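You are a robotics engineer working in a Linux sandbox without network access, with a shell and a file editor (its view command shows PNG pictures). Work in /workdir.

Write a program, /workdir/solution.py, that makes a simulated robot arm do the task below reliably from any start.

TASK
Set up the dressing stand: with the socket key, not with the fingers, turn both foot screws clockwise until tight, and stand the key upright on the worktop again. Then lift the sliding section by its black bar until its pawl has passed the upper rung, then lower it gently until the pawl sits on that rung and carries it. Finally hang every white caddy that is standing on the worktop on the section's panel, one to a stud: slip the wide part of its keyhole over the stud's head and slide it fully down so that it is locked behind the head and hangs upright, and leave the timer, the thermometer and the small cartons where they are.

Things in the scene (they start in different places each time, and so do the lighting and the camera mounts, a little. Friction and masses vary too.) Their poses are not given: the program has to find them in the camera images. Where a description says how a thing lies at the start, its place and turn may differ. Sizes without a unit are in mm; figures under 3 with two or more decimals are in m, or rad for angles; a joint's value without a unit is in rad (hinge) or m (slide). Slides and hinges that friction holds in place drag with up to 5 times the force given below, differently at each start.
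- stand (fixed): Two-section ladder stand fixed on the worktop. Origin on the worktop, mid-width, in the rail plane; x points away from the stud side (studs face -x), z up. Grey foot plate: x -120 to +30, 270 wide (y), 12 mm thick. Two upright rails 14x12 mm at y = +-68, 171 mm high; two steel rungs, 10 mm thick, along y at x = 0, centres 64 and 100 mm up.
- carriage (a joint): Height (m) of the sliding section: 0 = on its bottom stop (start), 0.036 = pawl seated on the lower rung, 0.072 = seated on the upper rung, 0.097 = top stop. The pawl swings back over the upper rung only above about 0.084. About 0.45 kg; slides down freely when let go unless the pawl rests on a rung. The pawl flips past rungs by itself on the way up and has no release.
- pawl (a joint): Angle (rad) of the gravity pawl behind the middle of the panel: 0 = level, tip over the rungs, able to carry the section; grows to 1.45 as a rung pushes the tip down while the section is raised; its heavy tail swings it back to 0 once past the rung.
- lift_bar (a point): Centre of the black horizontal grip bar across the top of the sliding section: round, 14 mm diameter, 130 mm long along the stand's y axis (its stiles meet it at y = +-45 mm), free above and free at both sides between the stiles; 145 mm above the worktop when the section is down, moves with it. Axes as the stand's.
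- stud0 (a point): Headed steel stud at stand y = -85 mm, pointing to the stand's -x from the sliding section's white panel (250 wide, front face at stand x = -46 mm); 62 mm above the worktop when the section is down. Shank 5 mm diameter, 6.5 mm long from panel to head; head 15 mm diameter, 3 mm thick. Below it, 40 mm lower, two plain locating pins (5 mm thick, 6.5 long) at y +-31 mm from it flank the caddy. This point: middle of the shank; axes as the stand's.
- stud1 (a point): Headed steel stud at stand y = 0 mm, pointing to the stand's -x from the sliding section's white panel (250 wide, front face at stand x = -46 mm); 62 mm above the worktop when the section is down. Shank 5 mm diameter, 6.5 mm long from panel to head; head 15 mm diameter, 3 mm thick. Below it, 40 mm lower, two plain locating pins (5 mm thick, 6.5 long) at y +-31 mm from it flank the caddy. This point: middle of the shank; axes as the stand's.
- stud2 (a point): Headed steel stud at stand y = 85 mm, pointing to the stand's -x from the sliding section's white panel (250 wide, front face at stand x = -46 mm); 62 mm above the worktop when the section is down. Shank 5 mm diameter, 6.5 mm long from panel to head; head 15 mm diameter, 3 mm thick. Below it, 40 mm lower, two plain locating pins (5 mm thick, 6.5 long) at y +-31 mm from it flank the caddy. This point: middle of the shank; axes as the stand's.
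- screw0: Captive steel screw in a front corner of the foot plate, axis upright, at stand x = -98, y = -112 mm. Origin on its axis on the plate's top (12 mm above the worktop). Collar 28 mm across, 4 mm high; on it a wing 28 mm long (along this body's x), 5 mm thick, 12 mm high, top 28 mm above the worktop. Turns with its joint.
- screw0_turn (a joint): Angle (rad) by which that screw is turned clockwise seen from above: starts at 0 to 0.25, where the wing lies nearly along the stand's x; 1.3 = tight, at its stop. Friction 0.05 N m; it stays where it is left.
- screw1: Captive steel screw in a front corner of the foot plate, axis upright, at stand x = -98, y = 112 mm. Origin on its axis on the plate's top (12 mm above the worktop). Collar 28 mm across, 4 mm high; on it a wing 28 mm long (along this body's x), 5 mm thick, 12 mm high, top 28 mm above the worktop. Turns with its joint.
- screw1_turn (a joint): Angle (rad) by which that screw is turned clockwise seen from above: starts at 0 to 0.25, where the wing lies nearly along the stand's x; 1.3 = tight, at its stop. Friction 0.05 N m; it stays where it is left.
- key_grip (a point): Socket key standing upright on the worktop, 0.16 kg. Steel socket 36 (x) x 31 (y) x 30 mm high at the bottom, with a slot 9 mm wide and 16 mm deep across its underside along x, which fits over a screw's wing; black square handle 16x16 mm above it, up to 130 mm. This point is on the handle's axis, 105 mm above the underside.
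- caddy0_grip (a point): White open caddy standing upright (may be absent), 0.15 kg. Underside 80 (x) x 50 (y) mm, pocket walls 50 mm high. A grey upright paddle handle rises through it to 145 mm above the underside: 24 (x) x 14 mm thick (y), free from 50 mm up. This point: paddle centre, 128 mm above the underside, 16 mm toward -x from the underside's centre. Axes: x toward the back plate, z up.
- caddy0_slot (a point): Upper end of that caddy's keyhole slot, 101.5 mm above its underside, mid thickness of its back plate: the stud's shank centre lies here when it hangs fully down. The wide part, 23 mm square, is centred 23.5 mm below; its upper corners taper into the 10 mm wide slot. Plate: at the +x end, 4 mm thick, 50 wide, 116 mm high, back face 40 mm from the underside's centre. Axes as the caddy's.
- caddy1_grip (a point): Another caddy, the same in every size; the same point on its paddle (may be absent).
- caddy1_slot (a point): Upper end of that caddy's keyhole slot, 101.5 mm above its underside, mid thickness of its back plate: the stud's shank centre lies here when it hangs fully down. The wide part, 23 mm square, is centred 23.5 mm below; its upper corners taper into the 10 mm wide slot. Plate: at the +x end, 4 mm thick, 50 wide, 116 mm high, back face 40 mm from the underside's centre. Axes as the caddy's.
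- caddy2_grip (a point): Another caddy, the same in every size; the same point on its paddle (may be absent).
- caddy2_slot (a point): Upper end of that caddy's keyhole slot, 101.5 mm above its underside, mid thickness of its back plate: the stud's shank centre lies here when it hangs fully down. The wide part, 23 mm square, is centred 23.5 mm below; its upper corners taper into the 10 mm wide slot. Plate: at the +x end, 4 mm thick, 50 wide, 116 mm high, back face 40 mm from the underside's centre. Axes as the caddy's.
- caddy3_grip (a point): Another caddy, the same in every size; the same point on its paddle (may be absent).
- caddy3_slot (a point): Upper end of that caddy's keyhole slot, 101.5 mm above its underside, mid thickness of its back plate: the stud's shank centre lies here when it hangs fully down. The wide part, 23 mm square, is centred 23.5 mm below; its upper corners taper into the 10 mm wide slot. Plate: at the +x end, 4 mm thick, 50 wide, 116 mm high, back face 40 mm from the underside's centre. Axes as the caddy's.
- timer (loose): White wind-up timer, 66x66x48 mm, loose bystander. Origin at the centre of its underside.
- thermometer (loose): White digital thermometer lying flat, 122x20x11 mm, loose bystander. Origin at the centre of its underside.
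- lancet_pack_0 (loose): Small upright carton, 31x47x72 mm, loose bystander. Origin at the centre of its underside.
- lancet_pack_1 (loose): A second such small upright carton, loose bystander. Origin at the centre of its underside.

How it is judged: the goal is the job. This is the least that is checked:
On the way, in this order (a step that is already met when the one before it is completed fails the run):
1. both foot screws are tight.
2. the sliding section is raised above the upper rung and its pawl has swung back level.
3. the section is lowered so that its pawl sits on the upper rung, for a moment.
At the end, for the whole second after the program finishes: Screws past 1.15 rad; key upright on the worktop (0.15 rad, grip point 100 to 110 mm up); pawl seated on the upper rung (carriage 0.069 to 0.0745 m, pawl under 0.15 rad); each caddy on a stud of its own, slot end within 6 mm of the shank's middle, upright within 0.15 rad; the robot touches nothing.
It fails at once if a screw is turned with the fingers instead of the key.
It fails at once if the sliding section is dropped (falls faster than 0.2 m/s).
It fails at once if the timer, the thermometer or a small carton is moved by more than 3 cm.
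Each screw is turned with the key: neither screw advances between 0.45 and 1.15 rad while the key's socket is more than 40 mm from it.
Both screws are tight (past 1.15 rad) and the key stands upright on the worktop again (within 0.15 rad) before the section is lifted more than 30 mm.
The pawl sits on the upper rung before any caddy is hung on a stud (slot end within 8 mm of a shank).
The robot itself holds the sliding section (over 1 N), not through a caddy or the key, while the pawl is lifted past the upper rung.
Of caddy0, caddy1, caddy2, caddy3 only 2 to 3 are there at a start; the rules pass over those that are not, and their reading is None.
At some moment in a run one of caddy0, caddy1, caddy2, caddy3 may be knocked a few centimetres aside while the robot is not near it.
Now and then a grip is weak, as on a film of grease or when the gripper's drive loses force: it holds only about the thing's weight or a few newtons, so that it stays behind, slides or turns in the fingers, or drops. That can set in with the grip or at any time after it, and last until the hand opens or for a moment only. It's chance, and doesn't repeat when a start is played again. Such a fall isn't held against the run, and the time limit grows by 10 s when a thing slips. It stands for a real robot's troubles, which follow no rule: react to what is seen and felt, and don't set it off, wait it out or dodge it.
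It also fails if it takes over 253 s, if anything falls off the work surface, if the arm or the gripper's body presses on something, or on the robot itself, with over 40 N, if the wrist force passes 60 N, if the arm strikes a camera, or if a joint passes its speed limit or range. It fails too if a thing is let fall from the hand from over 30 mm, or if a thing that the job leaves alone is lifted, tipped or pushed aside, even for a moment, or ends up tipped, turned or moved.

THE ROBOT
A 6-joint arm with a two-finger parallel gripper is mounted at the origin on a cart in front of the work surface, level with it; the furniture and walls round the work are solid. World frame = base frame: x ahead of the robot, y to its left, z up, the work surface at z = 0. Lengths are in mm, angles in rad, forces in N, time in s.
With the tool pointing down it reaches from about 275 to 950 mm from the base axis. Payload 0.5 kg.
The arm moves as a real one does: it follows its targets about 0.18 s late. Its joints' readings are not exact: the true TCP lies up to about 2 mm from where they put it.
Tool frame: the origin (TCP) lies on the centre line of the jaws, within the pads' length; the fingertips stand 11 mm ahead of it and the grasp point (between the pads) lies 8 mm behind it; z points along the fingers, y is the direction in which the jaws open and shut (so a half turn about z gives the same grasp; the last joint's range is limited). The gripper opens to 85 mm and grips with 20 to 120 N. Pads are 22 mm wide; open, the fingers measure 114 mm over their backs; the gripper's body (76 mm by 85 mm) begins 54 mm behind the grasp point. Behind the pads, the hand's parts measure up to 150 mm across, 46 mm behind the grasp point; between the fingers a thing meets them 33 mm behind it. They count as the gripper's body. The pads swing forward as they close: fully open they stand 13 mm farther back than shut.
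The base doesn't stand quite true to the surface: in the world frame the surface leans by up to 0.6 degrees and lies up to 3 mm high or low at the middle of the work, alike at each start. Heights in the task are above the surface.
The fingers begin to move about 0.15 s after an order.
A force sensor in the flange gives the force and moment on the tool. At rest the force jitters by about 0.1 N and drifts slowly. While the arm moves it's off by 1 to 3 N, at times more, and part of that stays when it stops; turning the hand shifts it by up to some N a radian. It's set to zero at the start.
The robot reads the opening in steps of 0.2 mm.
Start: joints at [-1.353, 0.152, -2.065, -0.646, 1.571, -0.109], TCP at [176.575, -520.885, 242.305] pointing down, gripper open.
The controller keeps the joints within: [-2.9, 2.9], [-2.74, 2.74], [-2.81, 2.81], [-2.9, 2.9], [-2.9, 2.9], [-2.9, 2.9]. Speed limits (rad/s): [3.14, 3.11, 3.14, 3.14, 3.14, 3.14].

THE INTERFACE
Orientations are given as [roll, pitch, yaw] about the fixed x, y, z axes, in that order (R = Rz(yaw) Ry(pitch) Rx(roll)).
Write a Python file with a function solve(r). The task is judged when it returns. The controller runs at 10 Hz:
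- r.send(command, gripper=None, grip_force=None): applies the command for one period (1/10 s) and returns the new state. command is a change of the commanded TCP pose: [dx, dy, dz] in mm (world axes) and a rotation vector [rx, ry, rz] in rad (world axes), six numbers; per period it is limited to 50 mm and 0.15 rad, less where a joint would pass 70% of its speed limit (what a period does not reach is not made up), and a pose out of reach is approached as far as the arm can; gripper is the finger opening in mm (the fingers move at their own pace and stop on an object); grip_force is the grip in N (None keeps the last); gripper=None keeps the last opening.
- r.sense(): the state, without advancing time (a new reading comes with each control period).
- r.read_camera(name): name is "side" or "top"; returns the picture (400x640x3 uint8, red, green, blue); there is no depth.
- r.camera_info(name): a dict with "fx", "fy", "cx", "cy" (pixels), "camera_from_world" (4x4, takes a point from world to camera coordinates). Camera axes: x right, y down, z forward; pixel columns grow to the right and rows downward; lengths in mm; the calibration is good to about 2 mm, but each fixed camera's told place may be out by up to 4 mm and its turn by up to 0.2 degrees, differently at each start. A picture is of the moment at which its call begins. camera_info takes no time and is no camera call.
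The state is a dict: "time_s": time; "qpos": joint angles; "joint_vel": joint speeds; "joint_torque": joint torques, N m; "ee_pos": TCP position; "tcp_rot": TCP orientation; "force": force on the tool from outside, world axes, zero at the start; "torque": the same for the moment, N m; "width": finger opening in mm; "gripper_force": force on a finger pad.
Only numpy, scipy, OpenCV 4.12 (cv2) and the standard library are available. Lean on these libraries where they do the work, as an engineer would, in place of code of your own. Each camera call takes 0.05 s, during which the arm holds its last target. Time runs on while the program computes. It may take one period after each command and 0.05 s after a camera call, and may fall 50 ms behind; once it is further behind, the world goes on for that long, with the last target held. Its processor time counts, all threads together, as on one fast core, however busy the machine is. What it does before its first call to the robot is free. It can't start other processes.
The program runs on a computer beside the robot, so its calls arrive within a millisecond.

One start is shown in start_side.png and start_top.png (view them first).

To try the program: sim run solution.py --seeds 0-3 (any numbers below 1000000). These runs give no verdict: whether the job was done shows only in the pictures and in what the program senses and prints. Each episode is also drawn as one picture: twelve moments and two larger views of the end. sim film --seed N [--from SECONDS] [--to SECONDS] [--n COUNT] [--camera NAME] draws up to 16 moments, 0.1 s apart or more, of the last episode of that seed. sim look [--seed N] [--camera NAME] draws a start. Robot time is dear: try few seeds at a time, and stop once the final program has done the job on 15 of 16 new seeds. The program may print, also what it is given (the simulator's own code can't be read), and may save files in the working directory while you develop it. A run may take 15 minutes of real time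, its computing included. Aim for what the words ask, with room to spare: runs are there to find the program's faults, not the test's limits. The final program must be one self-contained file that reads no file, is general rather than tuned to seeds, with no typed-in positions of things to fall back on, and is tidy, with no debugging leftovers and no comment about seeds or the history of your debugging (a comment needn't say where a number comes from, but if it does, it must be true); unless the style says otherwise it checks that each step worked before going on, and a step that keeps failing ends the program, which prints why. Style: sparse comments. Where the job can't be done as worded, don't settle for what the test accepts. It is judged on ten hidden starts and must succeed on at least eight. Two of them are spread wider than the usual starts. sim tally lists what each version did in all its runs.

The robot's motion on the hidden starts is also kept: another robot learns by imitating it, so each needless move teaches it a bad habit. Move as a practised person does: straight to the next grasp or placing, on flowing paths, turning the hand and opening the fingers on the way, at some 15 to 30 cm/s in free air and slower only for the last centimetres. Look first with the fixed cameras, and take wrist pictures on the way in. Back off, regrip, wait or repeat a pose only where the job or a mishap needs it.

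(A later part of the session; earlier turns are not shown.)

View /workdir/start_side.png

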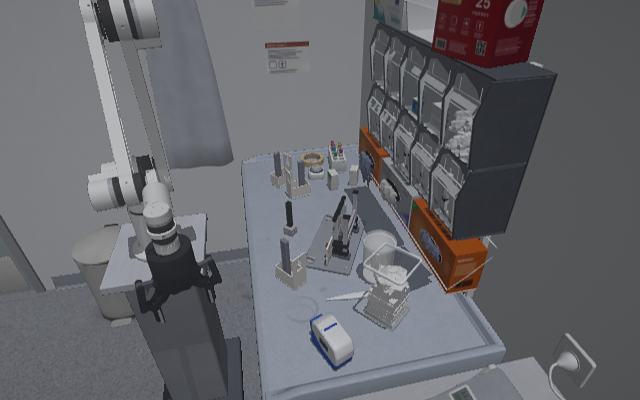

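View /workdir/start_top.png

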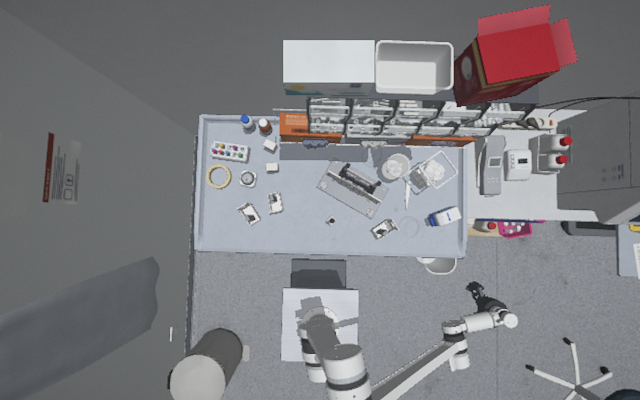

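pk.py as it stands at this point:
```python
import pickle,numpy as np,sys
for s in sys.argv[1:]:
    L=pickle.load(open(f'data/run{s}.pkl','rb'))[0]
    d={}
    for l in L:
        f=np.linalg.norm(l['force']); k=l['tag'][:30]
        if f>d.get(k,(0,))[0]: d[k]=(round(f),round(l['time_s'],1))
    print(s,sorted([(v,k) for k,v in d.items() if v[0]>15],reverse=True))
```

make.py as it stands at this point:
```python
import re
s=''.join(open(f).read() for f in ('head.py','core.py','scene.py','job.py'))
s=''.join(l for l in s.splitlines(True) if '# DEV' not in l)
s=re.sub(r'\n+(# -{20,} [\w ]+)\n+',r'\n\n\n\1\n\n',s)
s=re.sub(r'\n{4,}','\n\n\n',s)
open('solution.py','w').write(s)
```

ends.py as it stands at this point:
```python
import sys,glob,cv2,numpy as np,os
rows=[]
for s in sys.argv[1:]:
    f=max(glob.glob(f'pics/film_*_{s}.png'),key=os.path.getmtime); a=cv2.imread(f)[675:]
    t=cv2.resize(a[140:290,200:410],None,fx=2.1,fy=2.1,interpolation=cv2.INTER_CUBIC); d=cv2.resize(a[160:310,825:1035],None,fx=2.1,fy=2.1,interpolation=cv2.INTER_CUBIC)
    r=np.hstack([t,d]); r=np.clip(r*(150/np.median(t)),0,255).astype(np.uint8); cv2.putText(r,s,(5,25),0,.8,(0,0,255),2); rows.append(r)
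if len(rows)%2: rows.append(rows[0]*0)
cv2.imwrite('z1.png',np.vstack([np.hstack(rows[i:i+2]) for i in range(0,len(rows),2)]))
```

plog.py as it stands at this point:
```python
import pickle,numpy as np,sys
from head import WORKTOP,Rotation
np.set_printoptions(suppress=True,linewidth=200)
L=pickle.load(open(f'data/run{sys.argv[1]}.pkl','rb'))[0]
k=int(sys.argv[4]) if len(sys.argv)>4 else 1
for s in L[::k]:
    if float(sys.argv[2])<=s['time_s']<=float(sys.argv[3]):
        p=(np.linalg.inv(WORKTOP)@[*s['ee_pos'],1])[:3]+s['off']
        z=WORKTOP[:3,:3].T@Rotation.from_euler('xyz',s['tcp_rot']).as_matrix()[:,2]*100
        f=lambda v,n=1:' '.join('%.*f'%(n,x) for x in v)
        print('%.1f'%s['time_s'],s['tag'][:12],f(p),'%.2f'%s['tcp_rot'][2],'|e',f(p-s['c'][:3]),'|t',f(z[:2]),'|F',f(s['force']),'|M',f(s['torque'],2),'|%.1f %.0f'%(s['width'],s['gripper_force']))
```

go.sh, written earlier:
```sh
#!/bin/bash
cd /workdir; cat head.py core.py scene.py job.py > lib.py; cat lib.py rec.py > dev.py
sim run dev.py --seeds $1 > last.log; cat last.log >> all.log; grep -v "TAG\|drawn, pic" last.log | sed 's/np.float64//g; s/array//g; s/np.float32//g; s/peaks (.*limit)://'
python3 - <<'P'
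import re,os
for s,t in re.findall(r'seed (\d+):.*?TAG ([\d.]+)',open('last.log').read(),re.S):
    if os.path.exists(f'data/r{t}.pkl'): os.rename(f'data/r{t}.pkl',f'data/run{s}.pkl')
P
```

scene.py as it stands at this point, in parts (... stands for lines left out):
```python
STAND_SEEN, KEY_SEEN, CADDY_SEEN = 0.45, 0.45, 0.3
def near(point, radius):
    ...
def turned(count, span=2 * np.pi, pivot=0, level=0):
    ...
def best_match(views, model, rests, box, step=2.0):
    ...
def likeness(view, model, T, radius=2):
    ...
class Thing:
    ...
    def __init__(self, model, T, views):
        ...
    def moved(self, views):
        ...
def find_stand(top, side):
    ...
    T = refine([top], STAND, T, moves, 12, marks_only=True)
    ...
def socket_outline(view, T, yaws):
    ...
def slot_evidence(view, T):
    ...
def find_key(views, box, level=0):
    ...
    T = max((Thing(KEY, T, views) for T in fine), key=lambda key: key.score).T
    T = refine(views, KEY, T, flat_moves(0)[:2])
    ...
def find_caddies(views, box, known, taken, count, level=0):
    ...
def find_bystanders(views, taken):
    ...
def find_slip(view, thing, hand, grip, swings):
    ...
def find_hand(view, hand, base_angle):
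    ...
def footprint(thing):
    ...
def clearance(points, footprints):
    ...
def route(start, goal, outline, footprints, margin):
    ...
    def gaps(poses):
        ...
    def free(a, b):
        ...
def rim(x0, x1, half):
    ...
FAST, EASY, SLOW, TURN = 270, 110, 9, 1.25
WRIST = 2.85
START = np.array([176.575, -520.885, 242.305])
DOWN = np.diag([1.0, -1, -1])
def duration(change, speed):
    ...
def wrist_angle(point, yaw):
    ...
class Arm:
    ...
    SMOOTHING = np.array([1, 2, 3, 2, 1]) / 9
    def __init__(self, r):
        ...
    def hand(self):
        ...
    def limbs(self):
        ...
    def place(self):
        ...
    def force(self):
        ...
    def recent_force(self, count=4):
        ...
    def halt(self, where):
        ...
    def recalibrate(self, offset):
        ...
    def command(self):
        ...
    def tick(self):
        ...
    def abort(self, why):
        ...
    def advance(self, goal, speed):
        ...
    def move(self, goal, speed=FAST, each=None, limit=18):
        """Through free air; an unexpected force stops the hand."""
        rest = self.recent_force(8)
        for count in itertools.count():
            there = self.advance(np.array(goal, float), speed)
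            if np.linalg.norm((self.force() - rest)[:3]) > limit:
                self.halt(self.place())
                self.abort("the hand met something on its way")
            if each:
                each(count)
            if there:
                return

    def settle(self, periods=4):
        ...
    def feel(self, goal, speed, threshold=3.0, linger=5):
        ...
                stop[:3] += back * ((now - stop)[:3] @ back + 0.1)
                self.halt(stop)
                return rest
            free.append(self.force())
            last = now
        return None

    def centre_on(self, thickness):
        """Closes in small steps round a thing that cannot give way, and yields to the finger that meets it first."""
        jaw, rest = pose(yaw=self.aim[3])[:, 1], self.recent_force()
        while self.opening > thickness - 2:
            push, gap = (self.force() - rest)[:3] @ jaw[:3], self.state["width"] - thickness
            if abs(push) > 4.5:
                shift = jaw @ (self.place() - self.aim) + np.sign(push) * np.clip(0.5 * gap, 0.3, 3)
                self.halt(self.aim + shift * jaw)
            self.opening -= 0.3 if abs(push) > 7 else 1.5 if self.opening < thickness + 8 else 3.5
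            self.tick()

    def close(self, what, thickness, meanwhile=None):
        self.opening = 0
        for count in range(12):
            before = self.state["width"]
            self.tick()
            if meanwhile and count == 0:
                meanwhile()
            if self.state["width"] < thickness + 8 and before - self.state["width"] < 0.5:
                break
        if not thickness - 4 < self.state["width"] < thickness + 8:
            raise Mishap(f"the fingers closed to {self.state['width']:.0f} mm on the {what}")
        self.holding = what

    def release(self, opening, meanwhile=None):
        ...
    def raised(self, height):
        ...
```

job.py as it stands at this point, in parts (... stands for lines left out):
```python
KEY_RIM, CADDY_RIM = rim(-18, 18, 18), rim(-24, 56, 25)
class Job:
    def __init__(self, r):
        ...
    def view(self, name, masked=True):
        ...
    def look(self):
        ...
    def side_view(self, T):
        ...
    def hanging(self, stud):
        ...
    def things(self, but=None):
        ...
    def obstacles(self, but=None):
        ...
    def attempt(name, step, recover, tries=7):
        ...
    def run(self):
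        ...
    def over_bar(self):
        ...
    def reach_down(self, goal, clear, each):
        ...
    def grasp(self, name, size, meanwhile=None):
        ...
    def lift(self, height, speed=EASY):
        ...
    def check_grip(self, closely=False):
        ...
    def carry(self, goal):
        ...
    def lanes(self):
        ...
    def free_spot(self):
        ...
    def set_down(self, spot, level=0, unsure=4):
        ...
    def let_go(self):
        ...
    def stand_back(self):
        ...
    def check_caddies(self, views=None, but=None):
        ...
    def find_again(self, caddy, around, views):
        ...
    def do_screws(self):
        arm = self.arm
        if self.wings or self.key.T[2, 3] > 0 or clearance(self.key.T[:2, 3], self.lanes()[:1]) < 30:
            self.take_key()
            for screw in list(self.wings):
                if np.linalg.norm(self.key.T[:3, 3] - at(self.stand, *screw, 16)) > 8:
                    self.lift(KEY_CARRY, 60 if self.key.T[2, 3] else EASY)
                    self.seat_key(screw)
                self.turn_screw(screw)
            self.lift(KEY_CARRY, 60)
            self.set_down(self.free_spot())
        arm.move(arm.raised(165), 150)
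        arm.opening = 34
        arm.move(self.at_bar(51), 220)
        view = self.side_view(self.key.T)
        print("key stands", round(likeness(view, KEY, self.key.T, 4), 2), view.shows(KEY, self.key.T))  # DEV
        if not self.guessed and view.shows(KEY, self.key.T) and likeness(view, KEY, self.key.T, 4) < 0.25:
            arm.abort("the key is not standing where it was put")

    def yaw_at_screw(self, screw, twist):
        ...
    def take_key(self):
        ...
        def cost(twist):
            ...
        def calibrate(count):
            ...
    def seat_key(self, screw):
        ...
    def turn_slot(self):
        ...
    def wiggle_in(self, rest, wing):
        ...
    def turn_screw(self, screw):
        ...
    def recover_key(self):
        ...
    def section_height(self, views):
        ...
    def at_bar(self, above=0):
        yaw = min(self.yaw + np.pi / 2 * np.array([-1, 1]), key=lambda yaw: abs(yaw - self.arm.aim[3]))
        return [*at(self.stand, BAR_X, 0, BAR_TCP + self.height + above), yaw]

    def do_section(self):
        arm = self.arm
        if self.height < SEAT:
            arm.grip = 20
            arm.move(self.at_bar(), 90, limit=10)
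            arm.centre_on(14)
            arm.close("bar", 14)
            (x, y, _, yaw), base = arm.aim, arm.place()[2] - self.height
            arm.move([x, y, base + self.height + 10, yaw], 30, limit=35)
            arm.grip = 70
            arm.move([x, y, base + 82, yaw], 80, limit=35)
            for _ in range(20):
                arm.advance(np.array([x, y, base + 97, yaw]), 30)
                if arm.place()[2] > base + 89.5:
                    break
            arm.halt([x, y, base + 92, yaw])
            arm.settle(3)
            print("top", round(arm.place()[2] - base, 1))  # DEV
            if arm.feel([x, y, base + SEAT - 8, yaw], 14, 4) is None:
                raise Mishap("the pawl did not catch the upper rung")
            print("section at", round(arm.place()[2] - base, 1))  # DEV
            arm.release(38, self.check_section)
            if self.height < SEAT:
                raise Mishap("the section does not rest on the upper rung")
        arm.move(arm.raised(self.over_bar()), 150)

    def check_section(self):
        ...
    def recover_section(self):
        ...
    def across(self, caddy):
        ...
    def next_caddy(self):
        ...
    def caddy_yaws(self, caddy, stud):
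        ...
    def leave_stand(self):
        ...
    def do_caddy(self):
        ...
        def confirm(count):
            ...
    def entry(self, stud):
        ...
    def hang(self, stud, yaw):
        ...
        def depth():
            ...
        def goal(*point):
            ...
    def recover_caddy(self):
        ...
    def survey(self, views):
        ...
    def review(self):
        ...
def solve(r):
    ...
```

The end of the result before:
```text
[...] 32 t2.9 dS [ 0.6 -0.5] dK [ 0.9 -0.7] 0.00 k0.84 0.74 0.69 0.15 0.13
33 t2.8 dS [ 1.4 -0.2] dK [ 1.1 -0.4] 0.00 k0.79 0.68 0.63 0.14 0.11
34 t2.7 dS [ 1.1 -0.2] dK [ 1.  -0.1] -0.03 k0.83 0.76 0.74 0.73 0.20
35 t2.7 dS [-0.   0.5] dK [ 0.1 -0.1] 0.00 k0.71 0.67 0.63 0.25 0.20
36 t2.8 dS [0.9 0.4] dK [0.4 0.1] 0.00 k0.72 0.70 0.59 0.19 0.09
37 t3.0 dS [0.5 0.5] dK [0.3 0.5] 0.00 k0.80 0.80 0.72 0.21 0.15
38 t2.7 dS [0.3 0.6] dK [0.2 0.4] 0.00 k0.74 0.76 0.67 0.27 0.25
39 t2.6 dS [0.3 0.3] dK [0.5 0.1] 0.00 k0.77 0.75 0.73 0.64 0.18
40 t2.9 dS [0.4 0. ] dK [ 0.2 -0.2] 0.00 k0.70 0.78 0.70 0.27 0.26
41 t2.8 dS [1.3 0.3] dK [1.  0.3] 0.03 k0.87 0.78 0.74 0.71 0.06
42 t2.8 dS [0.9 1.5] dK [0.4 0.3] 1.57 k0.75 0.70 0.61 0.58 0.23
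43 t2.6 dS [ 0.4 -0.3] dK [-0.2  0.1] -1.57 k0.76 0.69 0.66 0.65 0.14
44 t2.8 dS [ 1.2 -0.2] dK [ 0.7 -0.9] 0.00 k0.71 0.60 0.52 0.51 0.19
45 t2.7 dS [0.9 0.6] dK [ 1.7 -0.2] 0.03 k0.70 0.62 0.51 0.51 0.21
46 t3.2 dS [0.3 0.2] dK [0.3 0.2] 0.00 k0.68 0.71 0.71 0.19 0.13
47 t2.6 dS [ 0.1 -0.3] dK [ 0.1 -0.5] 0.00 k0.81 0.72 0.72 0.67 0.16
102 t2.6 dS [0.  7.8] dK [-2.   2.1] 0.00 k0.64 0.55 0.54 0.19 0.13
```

```bash
cd /workdir; ./go.sh 102 | cut -c1-200; python3 pk.py 102; python3 make.py; awk 'length>120{print FILENAME": "FNR}' solution.py
```

```text
seed 102: ran (53.58 s, 2.68 s of it while the program computed)
   {'wrist_N': 23.63, 'joint_speed': 0.48}
    stand [607.2 -17.7] 0.228 key [500.1 170.7] 0.84 0.64 [((396.0), (208.0), (-0.12), (0.55)), ((430.0), (334.0), (0.7), (0.54)), ((284.0), (221.0), (-1.65), (0.13))]
    stop at 1.501 torque 0.69 drag 0.072
    stop at 1.477 torque 0.69 drag 0.232
    moved [396. 208.] [(([427., 237.]), ([0.51,  nan]))]
    down [ 491. -245.] 0.1
    key stands 0.56 True
      force dip 31.8 13.6 13.764
      force dip 31.9 12.1 13.95
      force dip 32.0 11.1 13.95
    hanging a caddy: the grip on the caddy went weak
    down [411. 239.] 16.1
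    let go 0.45
    panel at [ 0.   0.1 -0.8] True
    slot end at [  0.   -0.  -24.8] True
    panel at [-0.6 -0.1 -0.2] True
    slot end at [ -0.6  -0.1 -24.4] True
    survey [(([286., 220.]), (0.16))]
    final {0: ([0.26, 0.37]), 85: ([0.31, 0.32])} [0.72 0.62]
    Done: screws tight, key standing, section on the upper rung, 2 caddies hung.
1 run
102 [((24, 49.8), 'release<do_caddy'), ((20, 49.7), 'feel<hang<do_caddy'), ((20, 25.2), 'do_section'), ((17, 24.8), 'move<do_section'), ((16, 28.2), 'release<do_section'), ((16, 26.1), 'settle<do_section')]
```

```bash
cd /workdir; sim run solution.py --seeds 200-205 | tee -a final.log | grep -v "drawn\|printed" | sed 's/peaks (.*limit)://'; python3 ends.py 200 201 202 203 204 205
```

View /workdir/z1.png

```text
seed 200: ran (68.78 s, 2.23 s of it while the program computed)
   {'wrist_N': 21.19, 'joint_speed': 0.5}
    hanging a caddy: the grip on the caddy went weak
    Done: screws tight, key standing, section on the upper rung, 3 caddies hung.
seed 201: ran (72.06 s, 2.76 s of it while the program computed)
   {'wrist_N': 34.57, 'joint_speed': 0.51}
    raising the section: the hand met something on its way
    raising the section: the hand met something on its way
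    raising the section: the hand met something on its way
    Done: screws tight, key standing, section on the upper rung, 3 caddies hung.
seed 202: ran (68.09 s, 2.29 s of it while the program computed)
   {'wrist_N': 22.17, 'joint_speed': 0.52}
    Done: screws tight, key standing, section on the upper rung, 3 caddies hung.
seed 203: ran (49.28 s, 5.62 s of it while the program computed)
   {'wrist_N': 44.17, 'joint_speed': 0.48}
    raising the section: the hand met something on its way
    raising the section: the hand met something on its way
    raising the section: the hand met something on its way
    raising the section: the hand met something on its way
    raising the section: the hand met something on its way
    raising the section: the hand met something on its way
    raising the section: the hand met something on its way
    Stopped: raising the section failed 7 times
seed 204: ran (53.78 s, 4.03 s of it while the program computed)
   {'wrist_N': 23.23, 'joint_speed': 0.43}
    Done: screws tight, key standing, section on the upper rung, 2 caddies hung.
seed 205: ran (66.0 s, 3.45 s of it while the program computed)
   {'wrist_N': 19.6, 'joint_speed': 0.44}
    hanging a caddy: the grip on the caddy went weak
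    Done: screws tight, key standing, section on the upper rung, 3 caddies hung.
6 run
```

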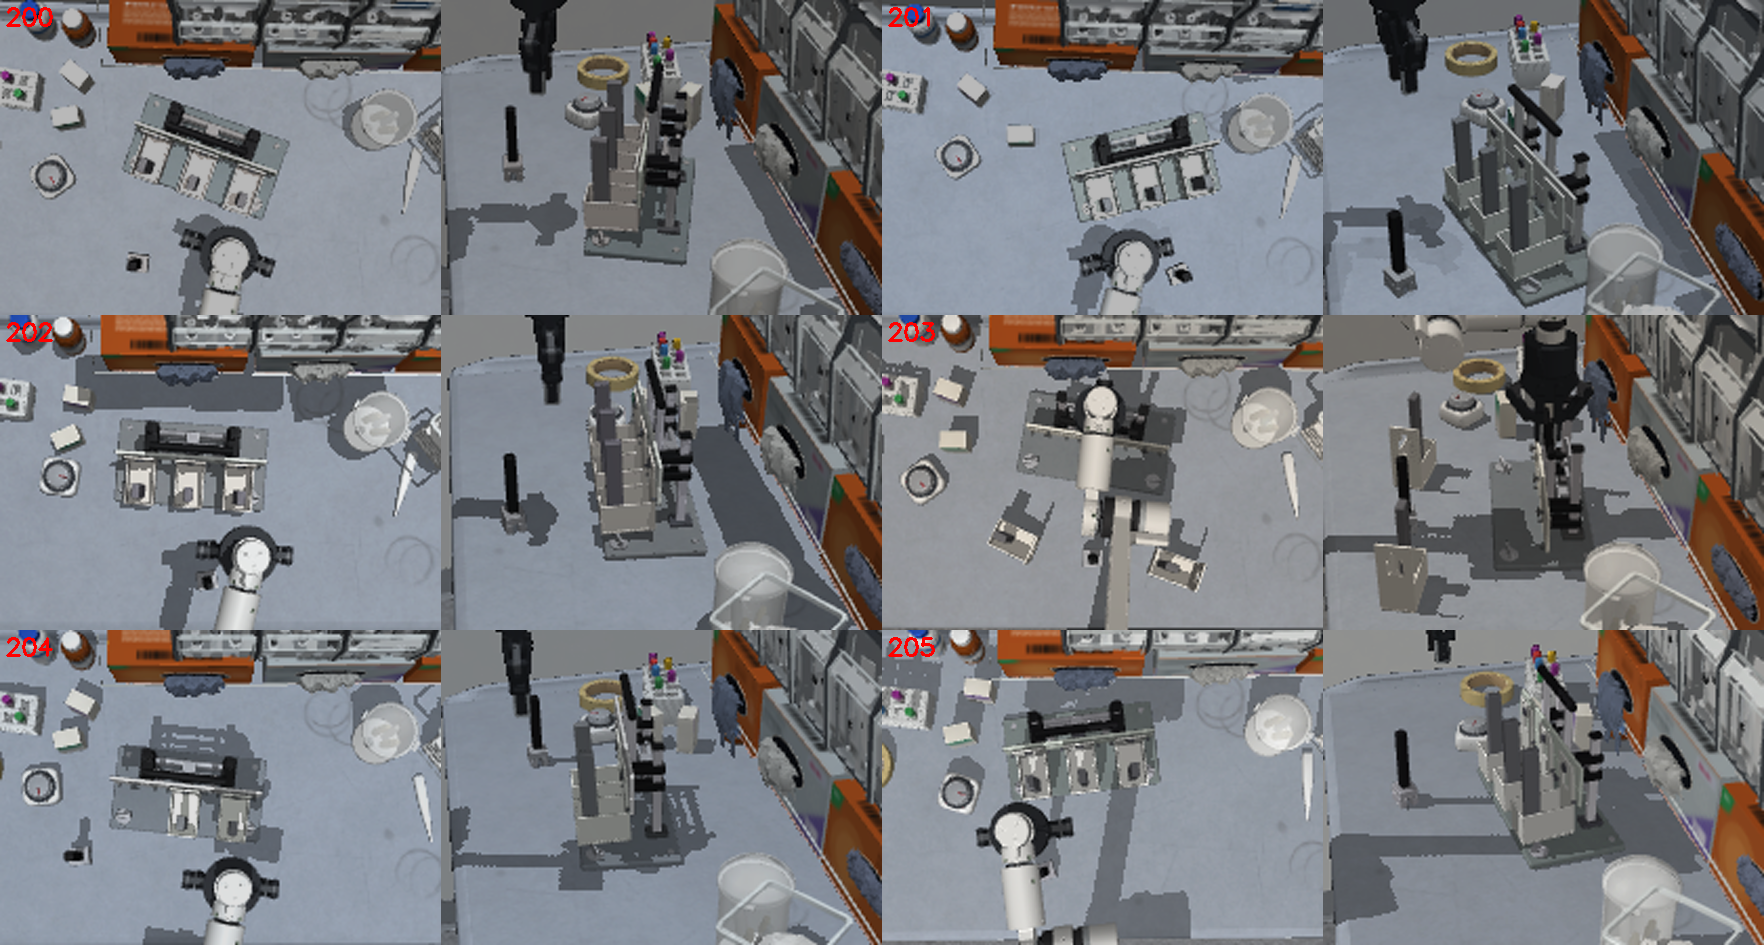

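```bash
cd /workdir; ./go.sh 203 "Job.attempt=staticmethod(lambda n,s,r,_a=Job.attempt:_a(n,s,r,2))" | cut -c1-200; python3 plog.py 203 0 100 | grep -A70 -m1 centre_on | cut -c1-130
```

```text
seed 203: ran (34.84 s, 3.79 s of it while the program computed)
   {'wrist_N': 44.23, 'joint_speed': 0.48}
    stand [ 6.734e+02 -4.000e-01] -0.159 key [478.2  37.1] 0.7 0.56 [((449.0), (150.0), (-2.0), (0.68)), ((447.0), (-125.0), (-1.88), (0.59)), ((700.0), (380.0), (-1.64), (0.2))]
    blocked at 28.2
    in after 3.3
    seated [-0.8 -1.7] 21.0
    stop at 1.494 torque 0.88 drag 0.193
    blocked at 28.0
    in after 0.5
    seated [-2.  -0.5] 21.2
    stop at 1.472 torque 0.79 drag 0.165
    moved [ 447. -125.] [(([ 401., -134.]), ([ nan, 0.73]))]
    down [417.  10.] 0.3
    key stands 0.54 False
    raising the section: the hand met something on its way
    moved [ 401. -134.] [(([ 282., -248.]), ([0.15, 0.24]))]
    raising the section: the hand met something on its way
    Stopped: raising the section failed 2 times
1 run
28.7 centre_on<do 638.0 5.2 159.6 -1.73 |e -0.4 -0.1 14.2 |t 0.0 -0.0 |F 0.1 1.2 -0.2 |M -0.03 -0.02 0.01 |34.0 0
28.8 centre_on<do 640.1 5.0 153.0 -1.73 |e 1.7 -0.2 13.2 |t 0.4 -0.1 |F -0.6 0.8 -0.1 |M -0.03 -0.04 0.01 |30.7 0
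28.9 centre_on<do 639.9 5.0 145.8 -1.73 |e 1.6 -0.2 8.9 |t 0.3 -0.1 |F -0.3 0.4 -0.2 |M -0.03 -0.03 0.01 |27.2 0
29.0 centre_on<do 638.9 5.1 140.2 -1.73 |e 0.6 -0.1 4.2 |t 0.0 -0.0 |F -0.8 0.6 0.0 |M -0.04 -0.02 0.02 |23.6 0
29.1 centre_on<do 638.6 5.2 137.5 -1.73 |e 0.3 -0.1 1.5 |t 0.0 -0.0 |F -0.8 0.7 0.1 |M -0.04 -0.02 0.02 |20.3 0
29.2 centre_on<do 638.6 5.2 136.8 -1.73 |e 0.3 -0.1 0.8 |t 0.1 -0.0 |F -0.8 0.8 0.8 |M -0.03 -0.04 0.02 |18.6 0
29.3 centre_on<do 638.6 5.2 136.7 -1.73 |e 0.3 -0.1 0.7 |t 0.1 -0.0 |F -1.7 1.0 1.5 |M -0.02 0.13 0.02 |17.1 0
29.4 centre_on<do 638.2 5.3 136.4 -1.73 |e -0.1 0.0 0.4 |t 0.0 -0.0 |F -14.2 1.1 16.4 |M 0.10 2.50 0.06 |15.6 7
29.5 centre_on<do 637.6 5.5 136.0 -1.73 |e 0.3 0.0 0.0 |t -0.1 -0.0 |F -23.3 1.6 25.5 |M 0.16 4.11 0.08 |14.3 11
29.6 centre_on<do 637.5 5.5 136.0 -1.73 |e 0.2 0.1 -0.0 |t -0.1 -0.0 |F -26.1 1.6 30.5 |M 0.18 4.67 0.09 |13.9 13
29.7 centre_on<do 637.4 5.5 136.0 -1.73 |e 0.2 0.1 -0.0 |t -0.1 -0.0 |F -26.6 1.7 30.8 |M 0.22 4.74 0.09 |13.8 13
29.8 centre_on<do 637.3 5.5 136.0 -1.73 |e 0.3 0.0 -0.0 |t -0.1 -0.0 |F -25.2 1.6 30.4 |M 0.19 4.53 0.10 |13.6 18
29.9 centre_on<do 637.3 5.5 136.0 -1.73 |e 0.3 0.0 0.0 |t -0.1 -0.0 |F -23.6 1.7 28.7 |M 0.18 4.26 0.10 |13.4 20
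30.0 centre_on<do 637.3 5.5 136.0 -1.73 |e 0.3 0.0 0.0 |t -0.0 -0.0 |F -22.6 1.6 28.2 |M 0.18 4.10 0.10 |13.4 19
30.1 centre_on<do 637.3 5.5 136.0 -1.73 |e 0.3 0.0 0.0 |t -0.0 -0.0 |F -22.6 1.6 28.2 |M 0.18 4.09 0.11 |13.4 19
30.2 close<do_sec 637.3 5.5 136.0 -1.73 |e 0.3 0.0 0.0 |t -0.0 -0.0 |F -22.5 1.4 28.1 |M 0.18 4.10 0.11 |13.4 19
30.3 move<do_sect 637.3 5.5 136.0 -1.73 |e 0.3 0.0 -0.3 |t -0.0 -0.0 |F -22.6 1.8 28.3 |M 0.17 4.10 0.10 |13.4 19
30.4 move<do_sect 637.3 5.5 136.0 -1.73 |e 0.3 0.0 -1.1 |t -0.0 -0.0 |F -21.7 1.6 26.6 |M 0.16 3.92 0.11 |13.4 19
30.5 move<do_sect 637.3 5.5 136.1 -1.73 |e 0.3 0.0 -2.7 |t -0.0 -0.0 |F -18.4 1.5 20.3 |M 0.11 3.30 0.09 |13.4 19
30.6 move<do_sect 637.2 5.5 136.2 -1.73 |e 0.2 0.0 -4.8 |t -0.0 -0.0 |F -8.5 0.7 9.4 |M 0.01 1.61 0.08 |13.4 19
30.7 move<do_sect 637.0 5.5 136.4 -1.73 |e -0.0 0.0 -7.7 |t -0.1 -0.0 |F 8.9 0.1 -5.6 |M -0.18 -1.43 0.07 |11.9 72
30.8 release<reco 636.9 5.5 137.6 -1.73 |e -0.0 0.0 1.2 |t -0.1 -0.0 |F 11.7 -0.0 -4.8 |M -0.25 -1.97 0.07 |11.9 72
30.9 settle<relea 636.6 5.6 137.5 -1.73 |e -0.3 0.1 1.0 |t -0.1 -0.0 |F 0.2 1.6 -0.8 |M 0.01 -0.06 0.02 |17.9 0
31.0 settle<relea 636.8 5.6 137.6 -1.73 |e -0.2 0.0 1.2 |t -0.1 -0.0 |F -1.0 1.3 0.1 |M -0.06 -0.00 0.02 |32.7 0
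31.5 move<do_sect 636.9 5.6 136.4 -1.73 |e -0.3 0.1 0.0 |t -0.0 -0.0 |F -0.8 1.2 -0.1 |M -0.05 -0.02 0.01 |37.9 0
31.6 centre_on<do 636.8 5.6 136.3 -1.73 |e -0.6 0.2 -0.0 |t -0.0 0.0 |F -0.6 1.2 0.1 |M -0.04 -0.02 0.02 |37.9 0
31.7 centre_on<do 636.8 5.6 136.0 -1.73 |e -1.1 0.3 -0.2 |t -0.1 0.0 |F -0.3 1.0 0.2 |M -0.05 -0.02 0.02 |34.8 0
31.8 centre_on<do 636.7 5.6 135.5 -1.73 |e -1.5 0.3 -0.6 |t -0.2 0.0 |F -0.6 1.2 0.5 |M -0.05 -0.03 0.02 |31.2 0
31.9 centre_on<do 636.6 5.6 134.9 -1.73 |e -1.8 0.4 -1.1 |t -0.3 0.0 |F -0.3 1.1 0.3 |M -0.04 -0.02 0.02 |27.7 0
32.0 centre_on<do 636.5 5.6 134.6 -1.73 |e -1.8 0.4 -1.4 |t -0.3 0.0 |F -0.4 0.9 0.2 |M -0.04 -0.02 0.01 |24.2 0
32.1 centre_on<do 636.5 5.6 134.5 -1.73 |e -1.8 0.4 -1.5 |t -0.3 0.0 |F -0.9 1.0 0.2 |M -0.05 -0.01 0.03 |20.6 0
32.2 centre_on<do 637.2 5.6 135.1 -1.73 |e -1.1 0.3 -0.9 |t -0.2 0.0 |F -0.7 0.7 0.1 |M -0.04 -0.04 0.01 |19.0 0
32.3 centre_on<do 637.8 5.5 135.6 -1.73 |e -0.5 0.2 -0.4 |t -0.1 0.0 |F -0.0 1.5 0.1 |M -0.04 -0.03 0.02 |17.5 0
32.4 centre_on<do 638.1 5.5 135.8 -1.73 |e -0.2 0.2 -0.2 |t -0.0 -0.0 |F -0.4 1.1 0.0 |M -0.04 -0.01 0.02 |16.0 0
32.5 centre_on<do 637.8 5.6 135.6 -1.73 |e -0.5 0.3 -0.4 |t -0.1 0.0 |F -17.7 2.2 12.6 |M 0.25 3.01 0.06 |14.7 8
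32.6 centre_on<do 637.4 5.6 135.5 -1.73 |e 0.0 0.2 -0.5 |t -0.3 0.0 |F -33.0 3.6 29.8 |M 0.52 5.81 0.11 |13.4 19
32.7 centre_on<do 637.4 5.6 135.5 -1.73 |e 0.3 0.2 -0.5 |t -0.3 0.0 |F -32.9 3.6 30.0 |M 0.50 5.79 0.11 |13.4 19
32.8 centre_on<do 637.4 5.6 135.5 -1.73 |e 0.3 0.2 -0.5 |t -0.3 0.0 |F -32.5 3.5 29.4 |M 0.50 5.71 0.12 |13.4 19
32.9 centre_on<do 637.4 5.6 135.5 -1.73 |e 0.3 0.2 -0.5 |t -0.3 0.0 |F -31.2 3.6 26.5 |M 0.48 5.45 0.11 |13.4 19
33.0 close<do_sec 637.4 5.6 135.5 -1.73 |e 0.3 0.2 -0.5 |t -0.3 0.0 |F -31.2 3.4 26.5 |M 0.48 5.45 0.11 |13.4 19
33.1 move<do_sect 637.4 5.6 135.5 -1.73 |e 0.3 0.2 -0.8 |t -0.3 0.0 |F -31.1 3.4 26.7 |M 0.47 5.45 0.11 |13.4 19
33.2 move<do_sect 637.4 5.6 135.6 -1.73 |e 0.3 0.2 -1.9 |t -0.3 0.0 |F -30.3 3.5 25.1 |M 0.47 5.31 0.11 |13.4 19
33.3 move<do_sect 637.3 5.6 135.6 -1.73 |e 0.2 0.2 -3.9 |t -0.3 0.0 |F -23.3 2.8 17.1 |M 0.39 4.05 0.10 |13.4 19
33.4 move<do_sect 637.1 5.7 135.9 -1.73 |e 0.0 0.2 -7.0 |t -0.4 0.1 |F -8.3 1.9 3.3 |M 0.18 1.41 0.10 |12.1 72
33.5 move<do_sect 637.0 5.7 136.5 -1.73 |e -0.1 0.2 -11.1 |t -0.5 0.1 |F 7.1 0.8 -6.7 |M -0.06 -1.22 0.06 |12.1 71
```

```bash
cd /workdir; python3 - <<'E'
def sub(f,a,b):
    s=open(f).read(); assert s.count(a)==1,(f,a,s.count(a)); open(f,'w').write(s.replace(a,b))
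s=open('scene.py').read()
a,b=s.index('    def centre_on'),s.index('    def close(')
s=s[:a]+'''    def close_rising(self, what, thickness):
        """Closes in small steps on a thing that can only give way upwards, already rising so that
        the pads do not wedge it down. Gives the hand's height when they met it."""
        rest, height = self.recent_force(), self.place()[2]
        while self.opening > thickness - 2:
            self.opening -= 1.5 if self.opening < thickness + 8 else 3.5
            if self.opening < thickness + 5:
                self.halt(self.aim + [0, 0, 1.3 + np.clip(0.12 * ((self.force() - rest)[2] - 3), 0, 3), 0])
            self.tick()
            if self.state["width"] > thickness:
                height = self.place()[2]
        self.close(what, thickness)
        return height

'''+s[b:]
open('scene.py','w').write(s)
sub('scene.py','if np.linalg.norm((self.force() - rest)[:3]) > limit:','if min(np.linalg.norm((self.force() - rest)[:3]), np.linalg.norm(self.force()[:3])) > limit:')
sub('job.py','''            arm.centre_on(14)
            arm.close("bar", 14)
            (x, y, _, yaw), base = arm.aim, arm.place()[2] - self.height
''','''            base = arm.close_rising("bar", 14) - self.height
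            x, y, _, yaw = arm.aim
''')
sub('job.py','''        return [*at(self.stand, BAR_X, 0, BAR_TCP''','''        # A little short of the bar: the arm yields more easily forwards than backwards.
        return [*at(self.stand, BAR_X - 1.6, 0, BAR_TCP''')
sub('head.py','BAR_Z - 9','BAR_Z - 11')
sub('job.py','at_bar(51)','at_bar(53)')
sub('job.py','arm.move([x, y, base + self.height + 10, yaw], 30','arm.move([x, y, base + self.height + 12, yaw], 30')
E
./go.sh 203,15 | cut -c1-200; python3 pk.py 203 15; grep "^ *top\|section at" last.log; for s in 203 15; do python3 plog.py $s 0 100 | grep -A18 -m1 close_ris | tail -15| cut -c1-130; done
```

```text
seed 203: ran (68.29 s, 4.19 s of it while the program computed)
   {'wrist_N': 19.83, 'joint_speed': 0.48}
    stand [ 6.734e+02 -4.000e-01] -0.159 key [478.2  37.1] 0.7 0.56 [((449.0), (150.0), (-2.0), (0.68)), ((447.0), (-125.0), (-1.88), (0.59)), ((700.0), (380.0), (-1.64), (0.2))]
      force dip 6.1 35.0 15.623999999999999
      force dip 6.2 33.5 15.623999999999999
      force dip 6.3 33.4 15.623999999999999
    tightening the screws: the grip on the key went weak
    down [478.  37.] -0.9
    let go 0.22
    key found [(([479.,  37.,   0.]), (0.56)), (([479.,  36.,  12.]), (0.51)), (([479.,  36.,  16.]), (0.49))]
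    blocked at 28.5
    in after 2.8
    seated [-0.9 -3.3] 21.0
    stop at 1.518 torque 0.67 drag 0.19
    blocked at 28.4
    in after 4.9
    seated [-1.6 -3.3] 21.0
    stop at 1.476 torque 0.69 drag 0.185
    moved [ 447. -125.] [(([ 401., -134.]), ([ nan, 0.74]))]
    down [417.  10.] 0.6
    key stands 0.54 False
    moved [ 401. -134.] [(([ 282., -254.]), ([0.16, 0.24]))]
    panel at [-0.1 -0.  -1. ] True
    slot end at [ -0.   -0.2 -24.4] True
    panel at [-0.1  0.1 -1. ] True
    slot end at [ -0.2   0.1 -24. ] True
    survey [(([ 518., -171.]), (0.16))]
    final {85: ([0.38, 0.37]), -85: ([0.42, 0.41])} [0.49 0.74]
    Done: screws tight, key standing, section on the upper rung, 2 caddies hung.
seed 15: ran (57.43 s, 4.28 s of it while the program computed)
   {'wrist_N': 25.54, 'joint_speed': 0.51}
    stand [631.6  20.9] 0.37 key [457.9 -77.9] 0.77 0.72 [((481.0), (275.0), (-1.28), (0.7)), ((444.0), (-216.0), (-0.32), (0.69)), ((279.0), (224.0), (-1.67), (0.14))]
    blocked at 28.0
    in after 1.2
    seated [-0.7 -0. ] 21.7
    stop at 1.472 torque 0.61 drag 0.187
    blocked at 28.1
    in after 5.2
    seated [-0.3 -4.1] 20.9
    stop at 1.475 torque 0.61 drag 0.133
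    down [361.  13.] 0.3
    key stands 0.74 True
    moved [ 444. -216.] [(([ 508., -253.]), ([0.66, 0.71]))]
    panel at [-1.6  0.2 -0.9] True
      force dip 43.3 42.2 13.578
    slot end at [  0.1  -0.4 -18.7] True
    in hand 0.0 -0.05 score 0.41 gain 0.028
    panel at [-1.8  0.1 -1.1] True
    slot end at [ -1.9   0.  -24.9] True
    survey [(([279., 224.]), (0.13))]
    final {-85: ([0.47, 0.37]), 85: ([0.31, 0.49])} [ nan 0.75]
    Done: screws tight, key standing, section on the upper rung, 2 caddies hung.
2 run
203 [((19, 54.6), 'release<do_caddy'), ((18, 41.0), 'move<do_section'), ((17, 41.5), 'do_section'), ((16, 54.5), 'feel<hang<do_caddy'), ((16, 42.3), 'settle<do_section')]
15 [((26, 34.8), 'release<do_section'), ((22, 53.6), 'release<do_caddy'), ((20, 34.7), 'feel<do_section'), ((19, 53.5), 'feel<hang<do_caddy'), ((16, 27.2), 'release<set_down<do_screws')]
    top 92.3
    section at 71.5
    top 93.2
    section at 72.9
39.7 close_rising 637.0 5.5 135.6 -1.73 |e 0.2 -0.0 0.3 |t -0.0 0.0 |F -0.7 1.2 0.5 |M -0.05 -0.03 0.03 |20.3 0
39.8 close_rising 637.0 5.5 135.2 -1.73 |e 0.2 -0.0 -1.4 |t 0.0 0.0 |F -0.8 0.9 0.4 |M -0.04 -0.03 0.01 |18.6 0
39.9 close_rising 637.0 5.5 135.2 -1.73 |e 0.2 -0.0 -2.7 |t 0.0 0.0 |F -0.7 0.9 0.1 |M -0.04 -0.03 0.01 |17.1 0
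40.0 close_rising 636.9 5.5 135.2 -1.73 |e 0.1 -0.0 -4.0 |t -0.0 0.0 |F -0.7 0.6 0.3 |M -0.04 -0.03 0.02 |15.6 0
40.1 close_rising 636.7 5.5 135.6 -1.73 |e -0.1 -0.0 -4.9 |t -0.1 0.0 |F 12.9 -0.6 -4.9 |M -0.33 -2.26 0.02 |14.1 7
40.2 close_rising 637.0 5.5 137.1 -1.73 |e 0.2 -0.1 -4.7 |t 0.1 -0.0 |F 13.3 -1.0 -5.9 |M -0.33 -2.36 0.03 |13.2 21
40.3 close<close_ 637.0 5.5 138.5 -1.73 |e 0.2 -0.0 -3.3 |t 0.1 -0.0 |F 12.9 -0.8 -5.4 |M -0.40 -2.28 0.02 |13.2 21
40.4 move<do_sect 637.0 5.5 139.2 -1.73 |e 0.2 -0.0 -2.9 |t 0.1 -0.0 |F 13.0 -1.4 -5.3 |M -0.43 -2.28 0.03 |13.2 21
40.5 move<do_sect 637.0 5.5 139.6 -1.73 |e 0.2 -0.0 -3.5 |t 0.1 -0.0 |F 13.2 -1.5 -5.7 |M -0.43 -2.32 0.03 |13.2 21
40.6 move<do_sect 637.0 5.5 140.2 -1.73 |e 0.2 -0.1 -5.4 |t 0.1 -0.0 |F 13.6 -1.5 -5.6 |M -0.45 -2.39 0.04 |11.9 75
40.7 move<do_sect 637.0 5.5 141.7 -1.73 |e 0.2 -0.0 -8.0 |t 0.1 -0.0 |F 14.1 -1.7 -5.8 |M -0.49 -2.45 0.05 |11.9 75
40.8 move<do_sect 637.0 5.5 144.7 -1.73 |e 0.2 -0.0 -11.2 |t 0.1 -0.0 |F 14.4 -2.1 -6.5 |M -0.56 -2.48 0.05 |11.9 74
40.9 move<do_sect 637.0 5.5 149.5 -1.73 |e 0.2 -0.0 -13.7 |t 0.0 -0.0 |F 14.5 -3.0 -6.3 |M -0.67 -2.50 0.04 |11.9 74
41.0 move<do_sect 636.9 5.5 155.7 -1.73 |e 0.2 -0.0 -15.2 |t 0.0 -0.0 |F 15.3 -3.5 -7.9 |M -0.83 -2.54 0.05 |11.9 74
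41.1 move<do_sect 636.9 5.5 162.8 -1.73 |e 0.2 -0.0 -15.9 |t 0.0 -0.1 |F 14.3 -4.1 -6.6 |M -0.91 -2.50 0.05 |11.9 74
30.1 close_rising 597.2 7.4 135.5 -1.20 |e 0.2 -0.1 0.2 |t -0.0 -0.0 |F -0.2 -0.0 0.6 |M -0.02 -0.03 -0.00 |20.3 0
30.2 close_rising 597.2 7.5 135.2 -1.20 |e 0.2 -0.0 -1.4 |t -0.0 -0.0 |F -0.4 -0.1 0.6 |M -0.02 -0.02 -0.00 |18.6 0
30.3 close_rising 597.2 7.5 135.2 -1.20 |e 0.2 -0.0 -2.7 |t -0.0 -0.0 |F -0.2 0.2 0.6 |M -0.02 -0.02 0.00 |17.1 0
30.4 close_rising 597.0 7.5 135.1 -1.20 |e -0.0 0.0 -4.1 |t -0.1 0.0 |F -0.1 -0.2 0.6 |M -0.03 -0.03 0.00 |15.6 0
30.5 close_rising 596.2 7.6 135.4 -1.20 |e -0.8 0.1 -5.1 |t -0.4 0.0 |F -0.7 -0.2 -0.5 |M -0.04 0.00 -0.00 |14.1 0
30.6 close_rising 596.1 7.7 137.3 -1.20 |e -0.9 0.2 -4.5 |t -0.3 0.1 |F 5.4 -0.3 -4.6 |M -0.02 -0.96 0.04 |13.2 21
30.7 close<close_ 596.1 7.7 139.0 -1.20 |e -0.9 0.2 -2.8 |t -0.2 0.0 |F 6.5 -0.5 -4.1 |M -0.08 -1.24 0.03 |13.2 21
30.8 move<do_sect 596.1 7.7 139.9 -1.20 |e -0.9 0.2 -2.2 |t -0.1 0.0 |F 7.6 -0.5 -4.5 |M -0.11 -1.39 0.03 |13.2 21
30.9 move<do_sect 596.1 7.7 140.2 -1.20 |e -0.9 0.2 -2.8 |t -0.1 0.0 |F 9.0 -0.5 -4.3 |M -0.13 -1.59 0.03 |13.2 21
31.0 move<do_sect 596.1 7.7 140.9 -1.20 |e -0.9 0.2 -4.6 |t -0.1 0.0 |F 9.1 -0.9 -4.9 |M -0.14 -1.59 0.05 |11.9 75
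31.1 move<do_sect 596.1 7.7 142.4 -1.20 |e -0.9 0.2 -7.3 |t -0.1 0.0 |F 9.4 -0.4 -4.6 |M -0.19 -1.66 0.05 |11.9 75
31.2 move<do_sect 596.1 7.7 145.3 -1.20 |e -0.9 0.2 -10.4 |t -0.2 0.0 |F 9.5 -1.1 -5.5 |M -0.27 -1.69 0.05 |11.9 75
31.3 move<do_sect 596.1 7.7 150.0 -1.20 |e -0.9 0.2 -12.9 |t -0.2 0.0 |F 9.9 -1.8 -4.8 |M -0.36 -1.69 0.05 |11.9 75
31.4 move<do_sect 596.1 7.7 156.3 -1.20 |e -0.9 0.2 -14.5 |t -0.2 0.0 |F 9.0 -3.2 -5.4 |M -0.52 -1.65 0.06 |11.9 75
31.5 move<do_sect 596.1 7.7 163.4 -1.20 |e -0.9 0.2 -15.1 |t -0.2 0.0 |F 9.9 -4.2 -5.9 |M -0.68 -1.71 0.05 |11.9 74
Traceback (most recent call last):
  File "/workdir/plog.py", line 11, in <module>
    print('%.1f'%s['time_s'],s['tag'][:12],f(p),'%.2f'%s['tcp_rot'][2],'|e',f(p-s['c'][:3]),'|t',f(z[:2]),'|F',f(s['force']),'|M',f(s['torque'],2),'|%.1f %.0f'%(s['width'],s['gripper_force']))
    ~~~~~^^^^^^^^^^^^^^^^^^^^^^^^^^^^^^^^^^^^^^^^^^^^^^^^^^^^^^^^^^^^^^^^^^^^^^^^^^^^^^^^^^^^^^^^^^^^^^^^^^^^^^^^^^^^^^^^^^^^^^^^^^^^^^^^^^^^^^^^^^^^^^^^^^^^^^^^^^^^^^^^^^^^^^^^^^^^^^^^^^^^^^^
BrokenPipeError: [Errno 32] Broken pipe
Traceback (most recent call last):
  File "/workdir/plog.py", line 11, in <module>
    print('%.1f'%s['time_s'],s['tag'][:12],f(p),'%.2f'%s['tcp_rot'][2],'|e',f(p-s['c'][:3]),'|t',f(z[:2]),'|F',f(s['force']),'|M',f(s['torque'],2),'|%.1f %.0f'%(s['width'],s['gripper_force']))
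    ~~~~~^^^^^^^^^^^^^^^^^^^^^^^^^^^^^^^^^^^^^^^^^^^^^^^^^^^^^^^^^^^^^^^^^^^^^^^^^^^^^^^^^^^^^^^^^^^^^^^^^^^^^^^^^^^^^^^^^^^^^^^^^^^^^^^^^^^^^^^^^^^^^^^^^^^^^^^^^^^^^^^^^^^^^^^^^^^^^^^^^^^^^^^
BrokenPipeError: [Errno 32] Broken pipe
```

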